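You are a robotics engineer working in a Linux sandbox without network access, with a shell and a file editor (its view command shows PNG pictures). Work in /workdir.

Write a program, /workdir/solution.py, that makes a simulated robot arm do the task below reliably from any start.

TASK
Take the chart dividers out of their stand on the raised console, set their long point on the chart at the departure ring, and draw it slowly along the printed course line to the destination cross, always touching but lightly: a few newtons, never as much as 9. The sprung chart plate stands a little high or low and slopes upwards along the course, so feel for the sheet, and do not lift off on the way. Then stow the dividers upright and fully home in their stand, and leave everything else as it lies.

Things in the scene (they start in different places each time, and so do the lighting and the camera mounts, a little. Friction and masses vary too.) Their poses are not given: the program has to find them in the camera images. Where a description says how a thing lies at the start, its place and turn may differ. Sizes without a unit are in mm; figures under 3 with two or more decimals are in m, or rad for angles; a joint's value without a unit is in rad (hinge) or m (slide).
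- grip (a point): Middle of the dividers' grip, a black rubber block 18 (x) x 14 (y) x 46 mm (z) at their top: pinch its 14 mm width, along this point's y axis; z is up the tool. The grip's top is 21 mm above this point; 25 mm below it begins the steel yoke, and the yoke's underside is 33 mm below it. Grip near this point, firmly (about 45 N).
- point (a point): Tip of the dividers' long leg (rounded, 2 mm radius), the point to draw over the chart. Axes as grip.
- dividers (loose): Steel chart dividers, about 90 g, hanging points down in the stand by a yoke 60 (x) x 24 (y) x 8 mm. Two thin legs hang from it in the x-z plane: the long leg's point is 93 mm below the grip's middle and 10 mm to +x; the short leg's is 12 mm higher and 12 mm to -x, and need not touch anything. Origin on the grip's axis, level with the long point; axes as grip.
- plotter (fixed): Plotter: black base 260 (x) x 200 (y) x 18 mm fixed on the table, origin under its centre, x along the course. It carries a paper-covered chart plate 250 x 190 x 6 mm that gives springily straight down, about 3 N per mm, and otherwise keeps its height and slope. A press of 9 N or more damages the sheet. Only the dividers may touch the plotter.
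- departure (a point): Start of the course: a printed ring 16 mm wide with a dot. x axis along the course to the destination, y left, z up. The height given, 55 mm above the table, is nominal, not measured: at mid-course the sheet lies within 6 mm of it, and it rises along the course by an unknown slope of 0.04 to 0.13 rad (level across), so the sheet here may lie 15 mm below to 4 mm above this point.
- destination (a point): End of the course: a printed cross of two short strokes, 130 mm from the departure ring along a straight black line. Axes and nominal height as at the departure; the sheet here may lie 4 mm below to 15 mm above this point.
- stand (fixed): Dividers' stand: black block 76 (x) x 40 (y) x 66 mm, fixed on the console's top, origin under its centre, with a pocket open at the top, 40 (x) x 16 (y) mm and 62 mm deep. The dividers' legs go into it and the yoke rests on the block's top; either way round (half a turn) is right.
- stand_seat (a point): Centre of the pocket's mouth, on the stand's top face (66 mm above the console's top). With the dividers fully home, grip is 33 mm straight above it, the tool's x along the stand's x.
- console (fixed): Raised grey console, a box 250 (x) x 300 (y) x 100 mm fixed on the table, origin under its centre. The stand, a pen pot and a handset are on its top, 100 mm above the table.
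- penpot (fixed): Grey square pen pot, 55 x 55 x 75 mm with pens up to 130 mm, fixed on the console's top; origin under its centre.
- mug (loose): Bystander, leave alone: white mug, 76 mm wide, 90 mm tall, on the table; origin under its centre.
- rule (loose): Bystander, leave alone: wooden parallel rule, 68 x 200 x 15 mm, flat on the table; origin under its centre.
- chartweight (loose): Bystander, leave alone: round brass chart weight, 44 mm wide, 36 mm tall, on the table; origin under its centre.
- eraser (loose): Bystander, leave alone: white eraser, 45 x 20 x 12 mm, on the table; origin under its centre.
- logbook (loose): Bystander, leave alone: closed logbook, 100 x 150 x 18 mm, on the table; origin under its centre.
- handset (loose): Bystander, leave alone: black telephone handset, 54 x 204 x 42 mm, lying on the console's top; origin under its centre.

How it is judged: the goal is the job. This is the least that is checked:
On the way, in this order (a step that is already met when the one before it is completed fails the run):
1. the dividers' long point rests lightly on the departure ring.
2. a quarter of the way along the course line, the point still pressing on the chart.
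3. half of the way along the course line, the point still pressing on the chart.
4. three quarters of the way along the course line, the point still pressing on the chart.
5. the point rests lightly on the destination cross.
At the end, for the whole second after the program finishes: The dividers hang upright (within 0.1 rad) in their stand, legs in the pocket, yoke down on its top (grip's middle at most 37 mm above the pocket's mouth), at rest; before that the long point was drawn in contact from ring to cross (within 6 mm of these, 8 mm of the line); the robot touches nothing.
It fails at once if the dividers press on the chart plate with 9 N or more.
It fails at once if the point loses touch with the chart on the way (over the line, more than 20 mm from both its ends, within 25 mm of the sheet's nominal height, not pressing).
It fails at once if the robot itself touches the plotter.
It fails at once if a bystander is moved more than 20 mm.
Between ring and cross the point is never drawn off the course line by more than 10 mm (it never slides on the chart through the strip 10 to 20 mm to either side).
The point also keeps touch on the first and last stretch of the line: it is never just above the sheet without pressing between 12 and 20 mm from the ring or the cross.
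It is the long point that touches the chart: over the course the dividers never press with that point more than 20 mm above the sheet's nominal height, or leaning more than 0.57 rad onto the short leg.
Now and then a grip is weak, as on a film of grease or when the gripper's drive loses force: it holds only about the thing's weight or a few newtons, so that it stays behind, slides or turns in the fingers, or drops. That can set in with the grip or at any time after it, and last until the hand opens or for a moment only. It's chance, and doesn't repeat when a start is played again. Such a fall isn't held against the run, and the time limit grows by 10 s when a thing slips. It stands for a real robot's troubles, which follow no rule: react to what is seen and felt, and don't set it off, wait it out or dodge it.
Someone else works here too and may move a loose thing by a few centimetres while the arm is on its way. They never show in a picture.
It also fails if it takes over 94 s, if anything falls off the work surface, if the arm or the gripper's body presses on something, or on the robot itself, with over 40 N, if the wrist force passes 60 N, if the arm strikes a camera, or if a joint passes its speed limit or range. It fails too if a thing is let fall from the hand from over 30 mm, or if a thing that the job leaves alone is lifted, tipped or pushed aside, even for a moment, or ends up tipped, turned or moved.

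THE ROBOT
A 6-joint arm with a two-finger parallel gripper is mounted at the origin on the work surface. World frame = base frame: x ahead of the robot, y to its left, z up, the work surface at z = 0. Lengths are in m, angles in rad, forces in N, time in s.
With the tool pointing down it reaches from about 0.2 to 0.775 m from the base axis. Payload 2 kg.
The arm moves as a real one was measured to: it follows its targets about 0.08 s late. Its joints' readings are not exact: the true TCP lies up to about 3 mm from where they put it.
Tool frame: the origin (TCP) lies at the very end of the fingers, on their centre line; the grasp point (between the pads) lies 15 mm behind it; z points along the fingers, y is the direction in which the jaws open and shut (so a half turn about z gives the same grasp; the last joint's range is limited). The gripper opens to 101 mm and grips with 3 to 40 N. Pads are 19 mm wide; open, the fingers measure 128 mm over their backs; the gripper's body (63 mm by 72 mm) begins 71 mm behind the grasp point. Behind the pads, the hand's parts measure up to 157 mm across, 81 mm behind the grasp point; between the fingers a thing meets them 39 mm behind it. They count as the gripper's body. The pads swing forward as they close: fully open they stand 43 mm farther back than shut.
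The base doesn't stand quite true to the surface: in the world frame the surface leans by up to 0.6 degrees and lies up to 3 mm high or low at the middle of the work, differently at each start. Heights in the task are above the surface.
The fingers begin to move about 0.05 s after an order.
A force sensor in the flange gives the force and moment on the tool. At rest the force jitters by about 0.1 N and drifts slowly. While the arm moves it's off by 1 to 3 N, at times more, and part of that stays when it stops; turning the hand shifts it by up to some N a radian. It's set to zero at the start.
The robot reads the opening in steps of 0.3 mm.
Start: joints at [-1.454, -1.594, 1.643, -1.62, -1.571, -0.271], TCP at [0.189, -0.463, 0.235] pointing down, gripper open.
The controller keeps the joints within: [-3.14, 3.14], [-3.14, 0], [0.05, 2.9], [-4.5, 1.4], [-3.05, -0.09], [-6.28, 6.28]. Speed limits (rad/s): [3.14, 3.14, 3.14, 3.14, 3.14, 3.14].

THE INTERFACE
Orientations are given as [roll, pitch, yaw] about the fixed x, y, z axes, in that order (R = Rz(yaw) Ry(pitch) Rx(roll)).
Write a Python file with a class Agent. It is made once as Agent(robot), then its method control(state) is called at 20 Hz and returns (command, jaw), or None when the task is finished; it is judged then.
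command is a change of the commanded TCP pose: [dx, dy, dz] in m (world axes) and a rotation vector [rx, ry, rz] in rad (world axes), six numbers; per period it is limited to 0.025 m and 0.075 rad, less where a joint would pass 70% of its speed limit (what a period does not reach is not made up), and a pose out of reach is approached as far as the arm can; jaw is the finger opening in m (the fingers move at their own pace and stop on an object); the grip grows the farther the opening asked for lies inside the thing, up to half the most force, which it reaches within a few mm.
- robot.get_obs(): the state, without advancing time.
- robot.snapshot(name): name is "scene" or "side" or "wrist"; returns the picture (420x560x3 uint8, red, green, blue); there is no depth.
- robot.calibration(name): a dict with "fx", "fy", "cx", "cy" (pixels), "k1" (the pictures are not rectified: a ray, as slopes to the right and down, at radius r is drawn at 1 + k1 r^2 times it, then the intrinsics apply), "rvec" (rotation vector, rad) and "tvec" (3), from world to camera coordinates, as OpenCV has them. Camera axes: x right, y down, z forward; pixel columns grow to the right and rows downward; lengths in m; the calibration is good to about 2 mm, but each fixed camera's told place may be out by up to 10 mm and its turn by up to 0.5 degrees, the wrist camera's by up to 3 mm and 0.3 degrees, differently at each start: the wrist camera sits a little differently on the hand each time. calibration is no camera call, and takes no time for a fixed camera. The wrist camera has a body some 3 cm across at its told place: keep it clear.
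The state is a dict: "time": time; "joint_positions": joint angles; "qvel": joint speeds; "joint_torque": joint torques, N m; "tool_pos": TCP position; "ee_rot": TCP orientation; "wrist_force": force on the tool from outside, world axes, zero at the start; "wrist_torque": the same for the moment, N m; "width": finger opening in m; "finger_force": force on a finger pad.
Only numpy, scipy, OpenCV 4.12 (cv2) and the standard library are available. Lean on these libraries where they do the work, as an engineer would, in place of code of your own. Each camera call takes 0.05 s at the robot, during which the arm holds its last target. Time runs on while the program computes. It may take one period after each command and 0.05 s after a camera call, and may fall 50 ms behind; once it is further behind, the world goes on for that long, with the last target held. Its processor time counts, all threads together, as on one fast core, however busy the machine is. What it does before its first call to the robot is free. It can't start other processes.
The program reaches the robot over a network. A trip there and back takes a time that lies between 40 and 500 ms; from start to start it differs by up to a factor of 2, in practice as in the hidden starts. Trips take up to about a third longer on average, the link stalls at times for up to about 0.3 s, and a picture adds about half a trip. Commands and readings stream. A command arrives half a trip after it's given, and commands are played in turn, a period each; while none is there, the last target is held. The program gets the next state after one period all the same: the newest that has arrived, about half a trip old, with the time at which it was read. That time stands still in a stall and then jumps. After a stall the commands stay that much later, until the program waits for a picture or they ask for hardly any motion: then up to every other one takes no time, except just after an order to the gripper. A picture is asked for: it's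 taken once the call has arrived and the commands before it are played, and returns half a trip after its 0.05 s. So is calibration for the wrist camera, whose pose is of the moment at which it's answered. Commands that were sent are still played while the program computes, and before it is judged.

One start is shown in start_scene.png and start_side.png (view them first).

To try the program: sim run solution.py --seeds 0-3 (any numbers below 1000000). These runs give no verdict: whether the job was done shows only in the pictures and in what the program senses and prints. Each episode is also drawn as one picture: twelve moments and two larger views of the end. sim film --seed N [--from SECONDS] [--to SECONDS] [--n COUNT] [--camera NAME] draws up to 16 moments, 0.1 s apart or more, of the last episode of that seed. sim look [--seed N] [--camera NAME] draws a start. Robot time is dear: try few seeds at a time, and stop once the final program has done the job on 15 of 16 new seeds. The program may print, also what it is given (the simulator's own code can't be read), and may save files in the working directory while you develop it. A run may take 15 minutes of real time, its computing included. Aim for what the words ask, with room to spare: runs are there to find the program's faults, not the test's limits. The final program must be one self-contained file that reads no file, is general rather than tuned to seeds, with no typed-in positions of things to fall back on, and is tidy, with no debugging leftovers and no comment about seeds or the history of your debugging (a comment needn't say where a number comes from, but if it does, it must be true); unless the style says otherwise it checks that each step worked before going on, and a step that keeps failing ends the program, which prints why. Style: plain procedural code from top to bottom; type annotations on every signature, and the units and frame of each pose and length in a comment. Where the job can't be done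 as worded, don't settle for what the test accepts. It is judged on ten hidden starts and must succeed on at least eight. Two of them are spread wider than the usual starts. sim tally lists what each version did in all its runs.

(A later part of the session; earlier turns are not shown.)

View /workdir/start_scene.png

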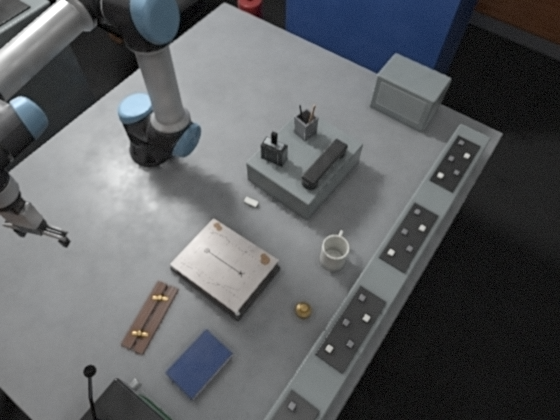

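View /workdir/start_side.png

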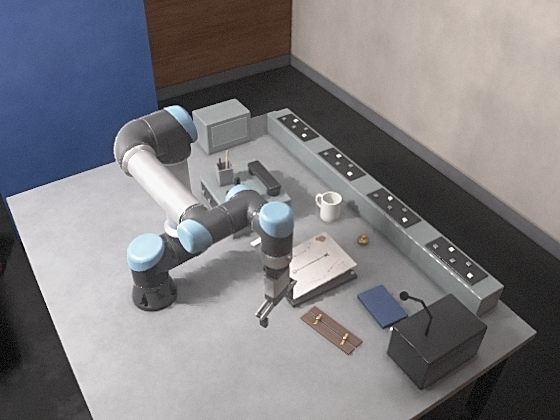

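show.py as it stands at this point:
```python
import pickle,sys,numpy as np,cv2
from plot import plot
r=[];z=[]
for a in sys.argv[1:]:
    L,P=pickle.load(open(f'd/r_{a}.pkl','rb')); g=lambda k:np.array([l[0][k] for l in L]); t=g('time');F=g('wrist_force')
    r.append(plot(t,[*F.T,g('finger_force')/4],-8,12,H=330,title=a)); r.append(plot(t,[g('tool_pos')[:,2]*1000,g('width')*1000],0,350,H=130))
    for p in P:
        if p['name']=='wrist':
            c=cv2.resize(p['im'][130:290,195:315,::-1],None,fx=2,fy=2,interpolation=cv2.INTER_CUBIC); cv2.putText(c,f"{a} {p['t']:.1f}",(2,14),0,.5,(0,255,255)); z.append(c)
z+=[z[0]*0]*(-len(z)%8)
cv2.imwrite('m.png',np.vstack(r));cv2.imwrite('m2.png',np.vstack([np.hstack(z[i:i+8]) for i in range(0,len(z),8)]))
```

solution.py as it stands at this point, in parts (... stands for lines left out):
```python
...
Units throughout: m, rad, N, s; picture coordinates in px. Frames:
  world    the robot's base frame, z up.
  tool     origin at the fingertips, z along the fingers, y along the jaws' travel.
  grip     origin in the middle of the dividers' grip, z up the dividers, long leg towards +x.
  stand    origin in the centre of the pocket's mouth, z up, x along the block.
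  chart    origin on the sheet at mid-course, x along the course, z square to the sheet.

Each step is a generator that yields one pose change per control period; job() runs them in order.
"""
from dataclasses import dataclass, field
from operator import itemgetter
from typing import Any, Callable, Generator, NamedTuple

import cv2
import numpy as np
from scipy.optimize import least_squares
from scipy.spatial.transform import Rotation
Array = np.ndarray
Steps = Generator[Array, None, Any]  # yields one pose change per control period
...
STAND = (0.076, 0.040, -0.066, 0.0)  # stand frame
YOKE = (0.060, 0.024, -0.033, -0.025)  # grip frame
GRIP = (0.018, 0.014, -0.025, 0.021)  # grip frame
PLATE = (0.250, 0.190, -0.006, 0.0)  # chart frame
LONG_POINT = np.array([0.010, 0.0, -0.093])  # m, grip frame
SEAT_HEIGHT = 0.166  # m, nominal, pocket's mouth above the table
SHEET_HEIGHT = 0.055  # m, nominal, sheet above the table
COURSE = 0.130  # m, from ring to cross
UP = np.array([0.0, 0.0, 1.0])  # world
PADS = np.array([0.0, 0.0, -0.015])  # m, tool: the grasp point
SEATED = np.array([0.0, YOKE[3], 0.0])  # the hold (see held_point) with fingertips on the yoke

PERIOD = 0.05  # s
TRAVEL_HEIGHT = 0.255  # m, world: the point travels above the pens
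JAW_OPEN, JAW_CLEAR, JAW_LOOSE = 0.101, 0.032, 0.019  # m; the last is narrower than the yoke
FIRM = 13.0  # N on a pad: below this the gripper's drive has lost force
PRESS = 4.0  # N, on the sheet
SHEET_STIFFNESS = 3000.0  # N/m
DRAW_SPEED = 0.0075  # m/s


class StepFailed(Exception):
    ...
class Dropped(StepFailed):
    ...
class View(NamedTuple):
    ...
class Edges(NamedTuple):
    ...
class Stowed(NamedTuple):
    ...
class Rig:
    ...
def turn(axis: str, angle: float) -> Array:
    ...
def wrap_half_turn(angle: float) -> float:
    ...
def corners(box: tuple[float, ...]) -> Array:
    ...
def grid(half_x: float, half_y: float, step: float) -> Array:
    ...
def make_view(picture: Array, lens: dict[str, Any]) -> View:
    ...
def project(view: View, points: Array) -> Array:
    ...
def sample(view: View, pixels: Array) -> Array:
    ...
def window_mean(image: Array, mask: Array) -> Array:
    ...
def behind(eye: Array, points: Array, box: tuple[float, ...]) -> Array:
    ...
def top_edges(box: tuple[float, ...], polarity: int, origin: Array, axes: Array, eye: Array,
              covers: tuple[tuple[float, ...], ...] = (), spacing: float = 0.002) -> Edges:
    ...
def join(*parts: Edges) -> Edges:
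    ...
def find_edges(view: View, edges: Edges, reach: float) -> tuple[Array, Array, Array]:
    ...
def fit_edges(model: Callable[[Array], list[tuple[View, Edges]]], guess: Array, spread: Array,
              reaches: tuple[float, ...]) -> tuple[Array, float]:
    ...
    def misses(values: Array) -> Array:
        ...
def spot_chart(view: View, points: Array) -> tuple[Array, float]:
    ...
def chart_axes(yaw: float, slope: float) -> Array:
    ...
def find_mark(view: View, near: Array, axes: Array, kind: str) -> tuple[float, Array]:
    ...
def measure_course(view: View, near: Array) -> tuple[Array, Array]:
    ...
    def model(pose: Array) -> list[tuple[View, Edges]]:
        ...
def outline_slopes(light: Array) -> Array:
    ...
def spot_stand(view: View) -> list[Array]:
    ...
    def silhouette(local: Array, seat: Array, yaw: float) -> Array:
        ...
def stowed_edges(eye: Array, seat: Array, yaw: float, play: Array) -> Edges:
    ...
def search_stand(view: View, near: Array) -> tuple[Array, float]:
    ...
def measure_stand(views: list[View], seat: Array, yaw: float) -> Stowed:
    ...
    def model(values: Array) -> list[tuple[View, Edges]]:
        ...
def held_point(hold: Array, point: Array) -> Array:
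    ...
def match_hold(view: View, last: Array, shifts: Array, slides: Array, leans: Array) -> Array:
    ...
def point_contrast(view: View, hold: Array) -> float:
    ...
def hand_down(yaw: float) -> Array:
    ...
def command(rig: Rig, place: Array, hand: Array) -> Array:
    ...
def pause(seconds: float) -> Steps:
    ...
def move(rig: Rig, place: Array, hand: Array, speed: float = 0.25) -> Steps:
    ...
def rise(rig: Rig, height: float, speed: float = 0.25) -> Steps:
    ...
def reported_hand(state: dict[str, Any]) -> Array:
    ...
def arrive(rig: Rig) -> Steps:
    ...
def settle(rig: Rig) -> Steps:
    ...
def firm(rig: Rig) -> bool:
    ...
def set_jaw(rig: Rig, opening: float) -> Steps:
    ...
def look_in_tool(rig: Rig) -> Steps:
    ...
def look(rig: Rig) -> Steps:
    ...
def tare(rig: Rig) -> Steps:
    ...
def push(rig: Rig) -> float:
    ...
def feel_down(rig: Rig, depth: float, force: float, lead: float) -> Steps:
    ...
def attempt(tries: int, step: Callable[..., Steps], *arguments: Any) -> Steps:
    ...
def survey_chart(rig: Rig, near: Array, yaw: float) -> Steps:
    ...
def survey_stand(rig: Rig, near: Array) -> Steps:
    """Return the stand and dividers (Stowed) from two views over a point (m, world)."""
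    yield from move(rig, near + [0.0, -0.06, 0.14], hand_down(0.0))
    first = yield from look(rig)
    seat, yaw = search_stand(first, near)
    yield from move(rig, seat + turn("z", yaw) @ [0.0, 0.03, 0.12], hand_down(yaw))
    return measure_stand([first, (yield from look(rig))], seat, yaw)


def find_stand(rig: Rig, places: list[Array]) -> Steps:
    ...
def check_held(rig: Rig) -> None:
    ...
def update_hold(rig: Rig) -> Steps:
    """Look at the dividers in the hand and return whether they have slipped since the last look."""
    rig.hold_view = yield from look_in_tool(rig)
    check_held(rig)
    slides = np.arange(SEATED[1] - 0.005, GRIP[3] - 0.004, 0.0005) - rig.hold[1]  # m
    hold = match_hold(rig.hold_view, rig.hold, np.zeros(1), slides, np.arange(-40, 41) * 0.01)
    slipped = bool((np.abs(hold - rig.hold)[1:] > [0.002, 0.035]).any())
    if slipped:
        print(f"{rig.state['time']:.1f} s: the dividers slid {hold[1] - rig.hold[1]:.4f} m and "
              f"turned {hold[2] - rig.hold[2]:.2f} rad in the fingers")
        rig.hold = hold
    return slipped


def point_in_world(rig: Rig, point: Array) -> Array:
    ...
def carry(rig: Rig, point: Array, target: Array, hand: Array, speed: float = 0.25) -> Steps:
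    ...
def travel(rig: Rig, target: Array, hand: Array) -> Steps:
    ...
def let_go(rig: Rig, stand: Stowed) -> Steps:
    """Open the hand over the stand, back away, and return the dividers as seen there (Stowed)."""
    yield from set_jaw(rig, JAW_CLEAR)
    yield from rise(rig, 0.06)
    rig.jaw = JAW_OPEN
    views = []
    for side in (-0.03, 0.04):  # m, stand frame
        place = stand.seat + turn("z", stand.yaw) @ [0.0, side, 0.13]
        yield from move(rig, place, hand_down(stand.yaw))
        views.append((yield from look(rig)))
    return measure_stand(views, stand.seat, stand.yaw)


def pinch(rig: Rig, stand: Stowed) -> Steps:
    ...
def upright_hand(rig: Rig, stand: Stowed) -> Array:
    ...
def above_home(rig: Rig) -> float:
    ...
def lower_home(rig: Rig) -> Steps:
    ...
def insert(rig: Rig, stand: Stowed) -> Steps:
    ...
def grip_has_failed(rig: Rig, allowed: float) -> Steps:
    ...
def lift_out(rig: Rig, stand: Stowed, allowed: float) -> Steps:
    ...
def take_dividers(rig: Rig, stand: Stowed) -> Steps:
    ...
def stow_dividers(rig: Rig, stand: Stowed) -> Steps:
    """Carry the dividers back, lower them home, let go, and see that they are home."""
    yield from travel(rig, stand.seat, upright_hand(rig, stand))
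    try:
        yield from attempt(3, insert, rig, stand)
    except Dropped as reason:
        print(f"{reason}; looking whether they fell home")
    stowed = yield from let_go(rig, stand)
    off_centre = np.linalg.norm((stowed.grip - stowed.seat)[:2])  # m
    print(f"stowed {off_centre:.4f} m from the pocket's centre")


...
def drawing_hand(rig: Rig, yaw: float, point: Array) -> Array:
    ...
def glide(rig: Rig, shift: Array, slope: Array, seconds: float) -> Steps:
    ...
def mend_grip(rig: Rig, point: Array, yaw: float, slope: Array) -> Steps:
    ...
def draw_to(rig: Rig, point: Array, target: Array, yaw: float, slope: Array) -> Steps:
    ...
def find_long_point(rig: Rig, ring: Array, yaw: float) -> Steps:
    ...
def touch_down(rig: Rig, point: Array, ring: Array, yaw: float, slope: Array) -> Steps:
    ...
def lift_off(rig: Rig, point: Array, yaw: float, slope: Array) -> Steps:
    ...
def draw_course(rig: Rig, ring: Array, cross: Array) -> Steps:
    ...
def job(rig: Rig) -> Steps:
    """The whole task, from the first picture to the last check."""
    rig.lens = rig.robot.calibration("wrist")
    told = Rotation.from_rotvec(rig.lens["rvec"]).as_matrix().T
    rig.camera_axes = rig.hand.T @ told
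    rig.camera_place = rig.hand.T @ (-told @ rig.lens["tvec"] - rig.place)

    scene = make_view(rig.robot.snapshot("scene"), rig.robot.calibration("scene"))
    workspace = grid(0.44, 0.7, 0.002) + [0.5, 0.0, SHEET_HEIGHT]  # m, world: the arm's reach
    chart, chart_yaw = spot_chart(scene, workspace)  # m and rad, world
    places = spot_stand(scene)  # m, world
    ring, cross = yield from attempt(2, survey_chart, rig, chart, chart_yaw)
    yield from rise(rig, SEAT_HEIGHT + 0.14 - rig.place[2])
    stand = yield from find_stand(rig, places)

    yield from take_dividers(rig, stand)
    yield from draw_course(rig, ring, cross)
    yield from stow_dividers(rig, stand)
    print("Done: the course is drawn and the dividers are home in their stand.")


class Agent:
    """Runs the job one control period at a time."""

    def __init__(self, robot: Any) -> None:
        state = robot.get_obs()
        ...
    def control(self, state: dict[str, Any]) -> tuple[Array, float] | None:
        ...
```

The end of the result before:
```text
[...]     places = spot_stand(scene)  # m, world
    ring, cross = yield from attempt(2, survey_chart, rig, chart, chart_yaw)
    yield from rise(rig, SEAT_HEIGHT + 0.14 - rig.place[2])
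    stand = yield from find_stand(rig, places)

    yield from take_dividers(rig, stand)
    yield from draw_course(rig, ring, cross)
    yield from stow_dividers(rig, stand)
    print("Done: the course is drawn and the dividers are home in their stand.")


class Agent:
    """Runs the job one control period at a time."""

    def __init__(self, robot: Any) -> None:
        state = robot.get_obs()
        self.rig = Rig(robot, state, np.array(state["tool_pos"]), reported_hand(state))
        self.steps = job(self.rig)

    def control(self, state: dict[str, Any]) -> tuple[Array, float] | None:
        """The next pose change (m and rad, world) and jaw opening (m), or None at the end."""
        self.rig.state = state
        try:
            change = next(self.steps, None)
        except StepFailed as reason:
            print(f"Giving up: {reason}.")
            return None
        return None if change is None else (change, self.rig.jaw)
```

```bash
cd /workdir; python3 show.py 2119 3912; python3 -c "
import cv2;m=cv2.imread('m2.png');cv2.imwrite('m2.png',cv2.resize(m,None,fx=.75,fy=.75))"
```

View /workdir/m.png

View /workdir/m2.png

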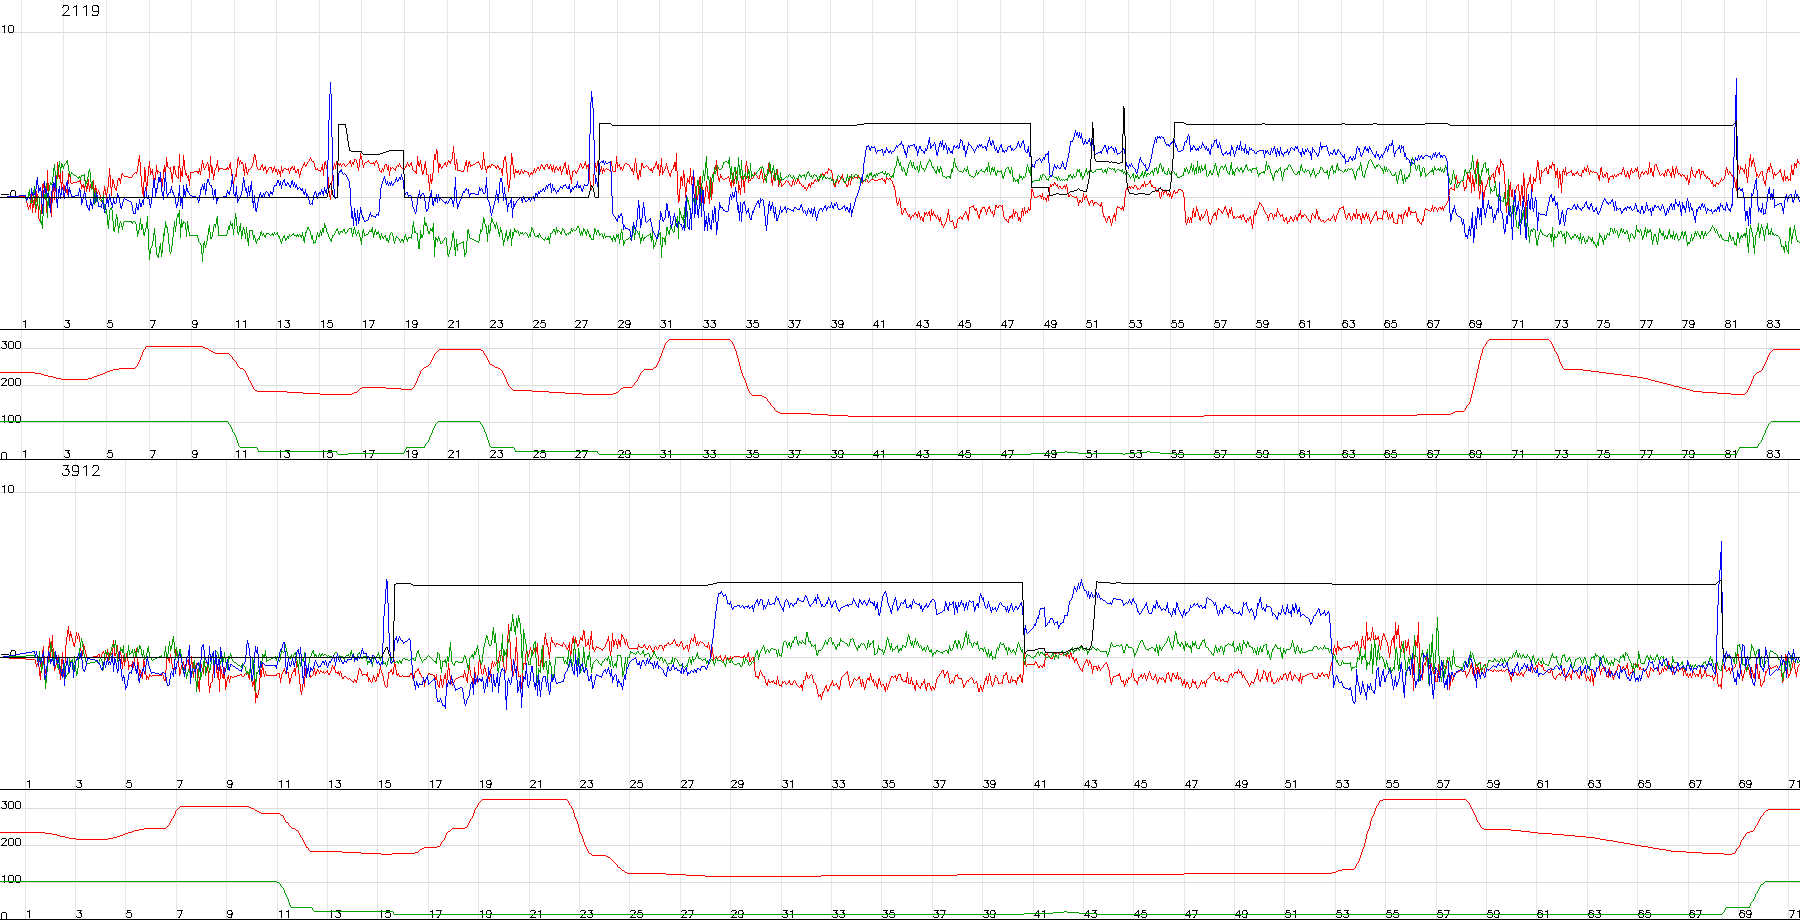

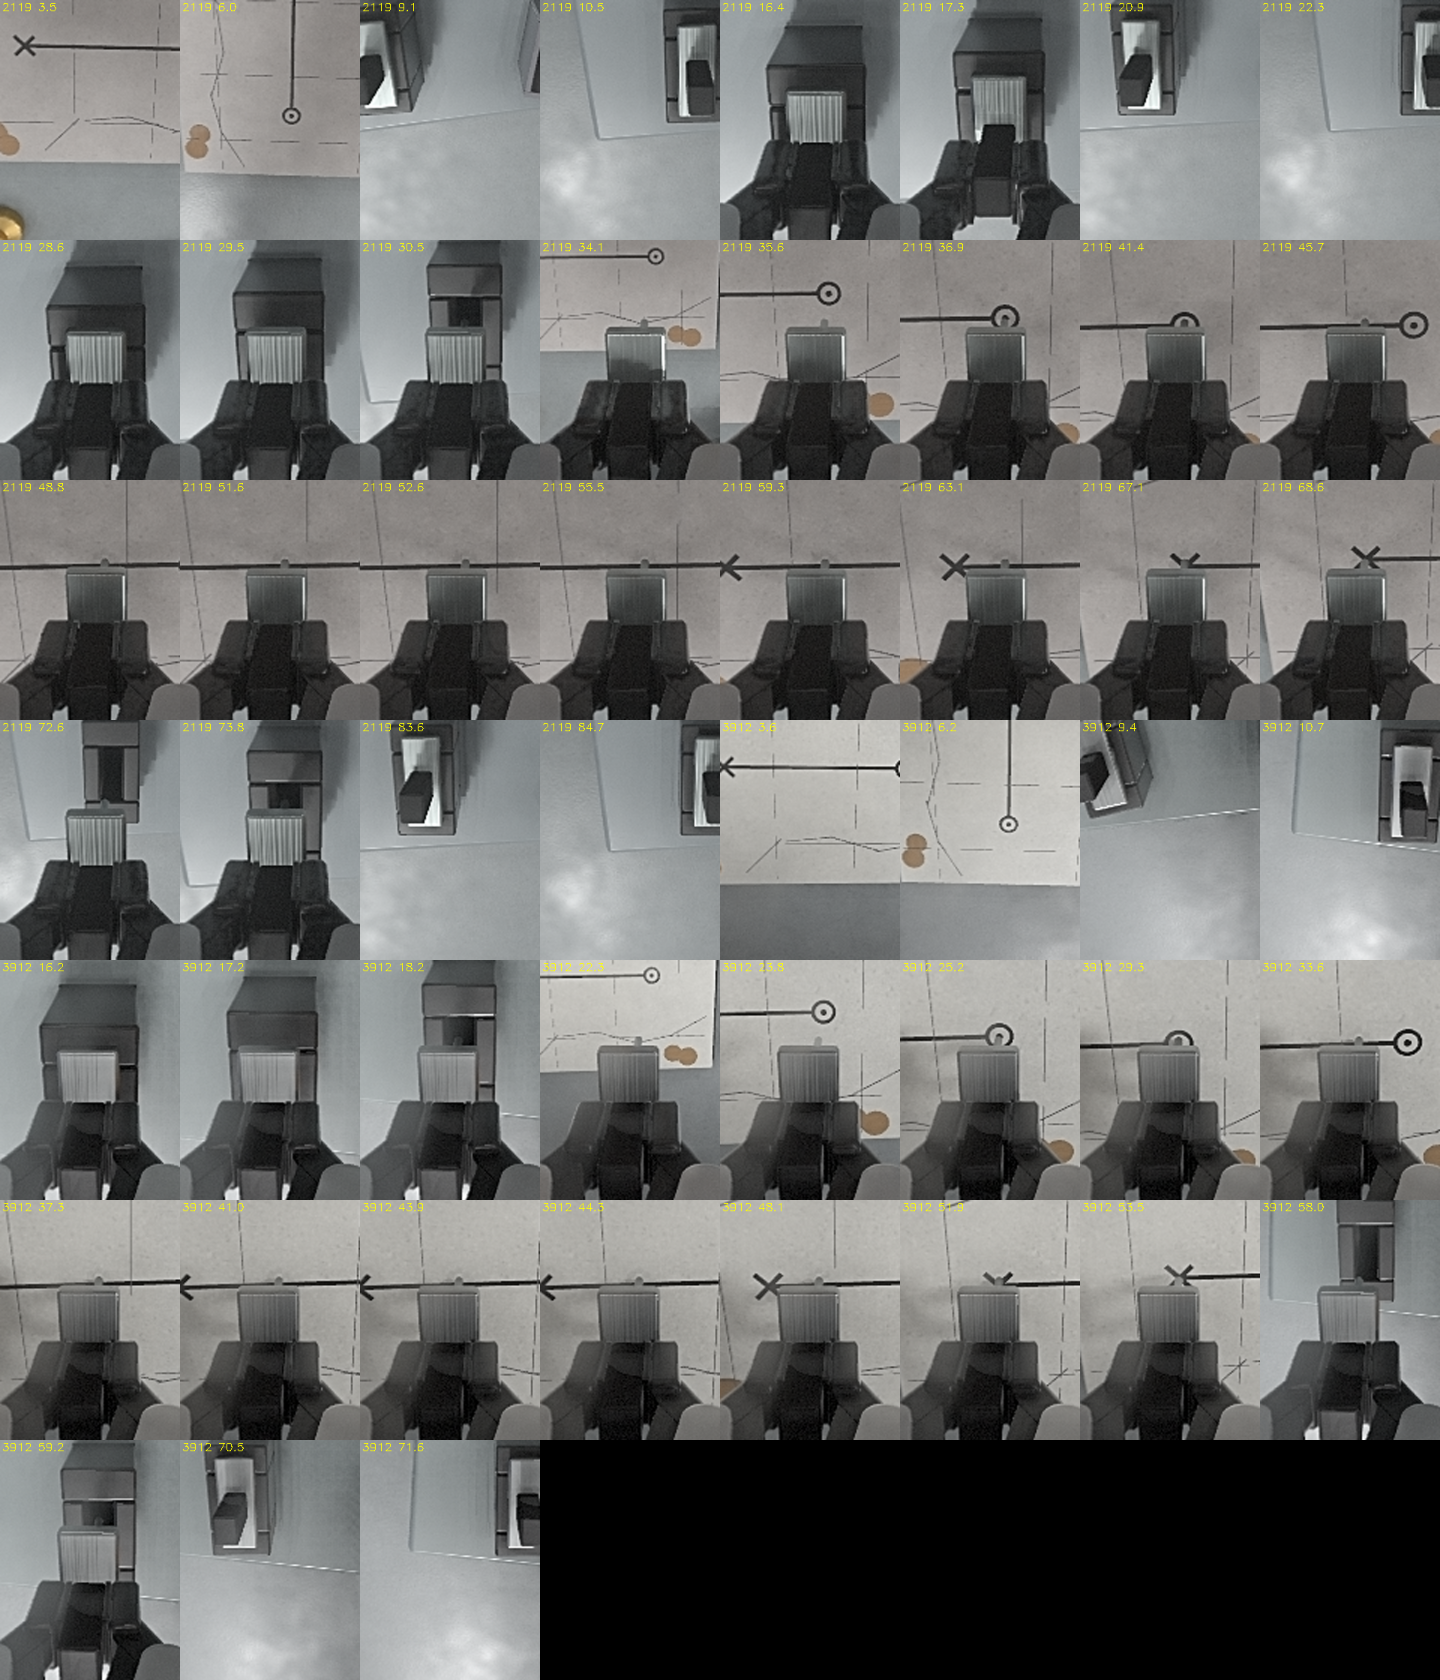

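```bash
cd /workdir; python3 - <<'E'
s=open('solution.py').read()
def sub(a,b):
    global s
    assert a in s,a
    s=s.replace(a,b)
sub("FIRM = 13.0","FIRM = 15.0")
sub('''    yield from travel(rig, stand.seat, upright_hand(rig, stand))
    try:
''','''    try:
        yield from travel(rig, stand.seat, upright_hand(rig, stand))
''')
sub('''    yield from draw_course(rig, ring, cross)
''','''    try:
        yield from draw_course(rig, ring, cross)
    except Dropped as reason:
        print(f"{reason}; looking whether they fell back into the stand")
        yield from rise(rig, max(SEAT_HEIGHT + 0.14 - rig.place[2], 0.0))
        rig.jaw = JAW_OPEN
        stand = yield from survey_stand(rig, stand.seat)
        yield from take_dividers(rig, stand)
        yield from draw_course(rig, ring, cross)
''')
sub("SEAT_HEIGHT + 0.14 - rig.place[2]","VIEW_HEIGHT - rig.place[2]")
sub("near + [0.0, -0.06, 0.14], hand_down(0.0)","np.array([near[0], near[1] - 0.06, VIEW_HEIGHT]), hand_down(0.0)")
sub("JAW_OPEN, JAW_CLEAR","VIEW_HEIGHT = 0.306  # m, world: the TCP on its way to look at the stand\nJAW_OPEN, JAW_CLEAR")
sub("[0.0, side, 0.13]\n","[0.0, side, 0.13]  # m, world: TCP\n")
sub("rig.hold[1]  # m\n    hold = match_hold(rig.hold_view, rig.hold, np.zeros(1), slides, np.arange(-40, 41) * 0.01)","rig.hold[1]  # m, tool\n    leans = np.arange(-40, 41) * 0.01  # rad\n    hold = match_hold(rig.hold_view, rig.hold, np.zeros(1), slides, leans)")
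sub("> [0.002, 0.035]).any())","> [0.002, 0.035]).any())  # m, rad")
sub("    ring, cross = yield from attempt(2, survey_chart, rig, chart, chart_yaw)","    ring, cross = yield from attempt(2, survey_chart, rig, chart, chart_yaw)  # m, world")
sub("    seat, yaw = search_stand(first, near)","    seat, yaw = search_stand(first, near)  # m and rad, world")
sub("    told = Rotation.from_rotvec(rig.lens[\"rvec\"]).as_matrix().T","    told = Rotation.from_rotvec(rig.lens[\"rvec\"]).as_matrix().T  # the camera's axes, world")
sub("Each step is a generator","Offsets from a world place are in m along the world's axes, unless another frame is named.\nEach step is a generator")
open('solution.py','w').write(s)
E
awk 'length>100{print FILENAME": "FNR": "length}' solution.py; grep -n -i -e dbg -e seed -e lambda solution.py
sim run solution.py --seeds 100-107 | grep -v -e printed:
```

```text
seed 100: ran (74.25 s, 1.68 s of it while the program computed)
  peaks (forces smoothed over 0.04 s; joint_speed as a share of its limit): {'wrist_N': 4.9, 'joint_speed': 0.48}
    grip: 0.0139 m wide, 2.2 N on a pad
    15.4 s: letting go to grip anew
    grip: 0.0133 m wide, 17.9 N on a pad
    course drawn with a press of 2.9 to 4.5 N
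    stowed 0.0010 m from the pocket's centre
    Done: the course is drawn and the dividers are home in their stand.
seed 101: ran (67.29 s, 1.56 s of it while the program computed)
  peaks (forces smoothed over 0.04 s; joint_speed as a share of its limit): {'wrist_N': 6.6, 'joint_speed': 0.39}
    grip: 0.0133 m wide, 17.9 N on a pad
    course drawn with a press of 2.7 to 4.3 N
    stowed 0.0009 m from the pocket's centre
    Done: the course is drawn and the dividers are home in their stand.
seed 102: ran (67.42 s, 1.72 s of it while the program computed)
  peaks (forces smoothed over 0.04 s; joint_speed as a share of its limit): {'wrist_N': 5.94, 'joint_speed': 0.39}
    grip: 0.0133 m wide, 17.7 N on a pad
    course drawn with a press of 2.8 to 4.3 N
    stowed 0.0012 m from the pocket's centre
    Done: the course is drawn and the dividers are home in their stand.
seed 103: ran (66.24 s, 1.6 s of it while the program computed)
  peaks (forces smoothed over 0.04 s; joint_speed as a share of its limit): {'wrist_N': 7.1, 'joint_speed': 0.39}
    grip: 0.0133 m wide, 17.8 N on a pad
    course drawn with a press of 2.8 to 4.5 N
    stowed 0.0013 m from the pocket's centre
    Done: the course is drawn and the dividers are home in their stand.
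seed 104: ran (69.67 s, 1.62 s of it while the program computed)
  peaks (forces smoothed over 0.04 s; joint_speed as a share of its limit): {'wrist_N': 8.13, 'joint_speed': 0.46}
    grip: 0.0133 m wide, 17.7 N on a pad
    course drawn with a press of 2.7 to 4.8 N
    stowed 0.0025 m from the pocket's centre
    Done: the course is drawn and the dividers are home in their stand.
seed 105: ran (66.57 s, 2.25 s of it while the program computed)
  peaks (forces smoothed over 0.04 s; joint_speed as a share of its limit): {'wrist_N': 6.44, 'joint_speed': 0.39}
    grip: 0.0133 m wide, 17.8 N on a pad
    course drawn with a press of 2.6 to 4.4 N
    stowed 0.0016 m from the pocket's centre
    Done: the course is drawn and the dividers are home in their stand.
seed 106: ran (69.73 s, 1.63 s of it while the program computed)
  peaks (forces smoothed over 0.04 s; joint_speed as a share of its limit): {'wrist_N': 6.16, 'joint_speed': 0.39}
    grip: 0.0133 m wide, 17.9 N on a pad
    course drawn with a press of 2.8 to 4.6 N
    stowed 0.0017 m from the pocket's centre
    Done: the course is drawn and the dividers are home in their stand.
seed 107: ran (67.6 s, 1.62 s of it while the program computed)
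  peaks (forces smoothed over 0.04 s; joint_speed as a share of its limit): {'wrist_N': 7.55, 'joint_speed': 0.39}
    grip: 0.0133 m wide, 17.7 N on a pad
    course drawn with a press of 2.7 to 4.4 N
    stowed 0.0022 m from the pocket's centre
    Done: the course is drawn and the dividers are home in their stand.
seed 100 drawn, picture: /workdir/pics/film_49_100.png
seed 101 drawn, picture: /workdir/pics/film_49_101.png
seed 102 drawn, picture: /workdir/pics/film_49_102.png
seed 103 drawn, picture: /workdir/pics/film_49_103.png
seed 104 drawn, picture: /workdir/pics/film_49_104.png
seed 105 drawn, picture: /workdir/pics/film_49_105.png
seed 106 drawn, picture: /workdir/pics/film_49_106.png
seed 107 drawn, picture: /workdir/pics/film_49_107.png
8 run
```

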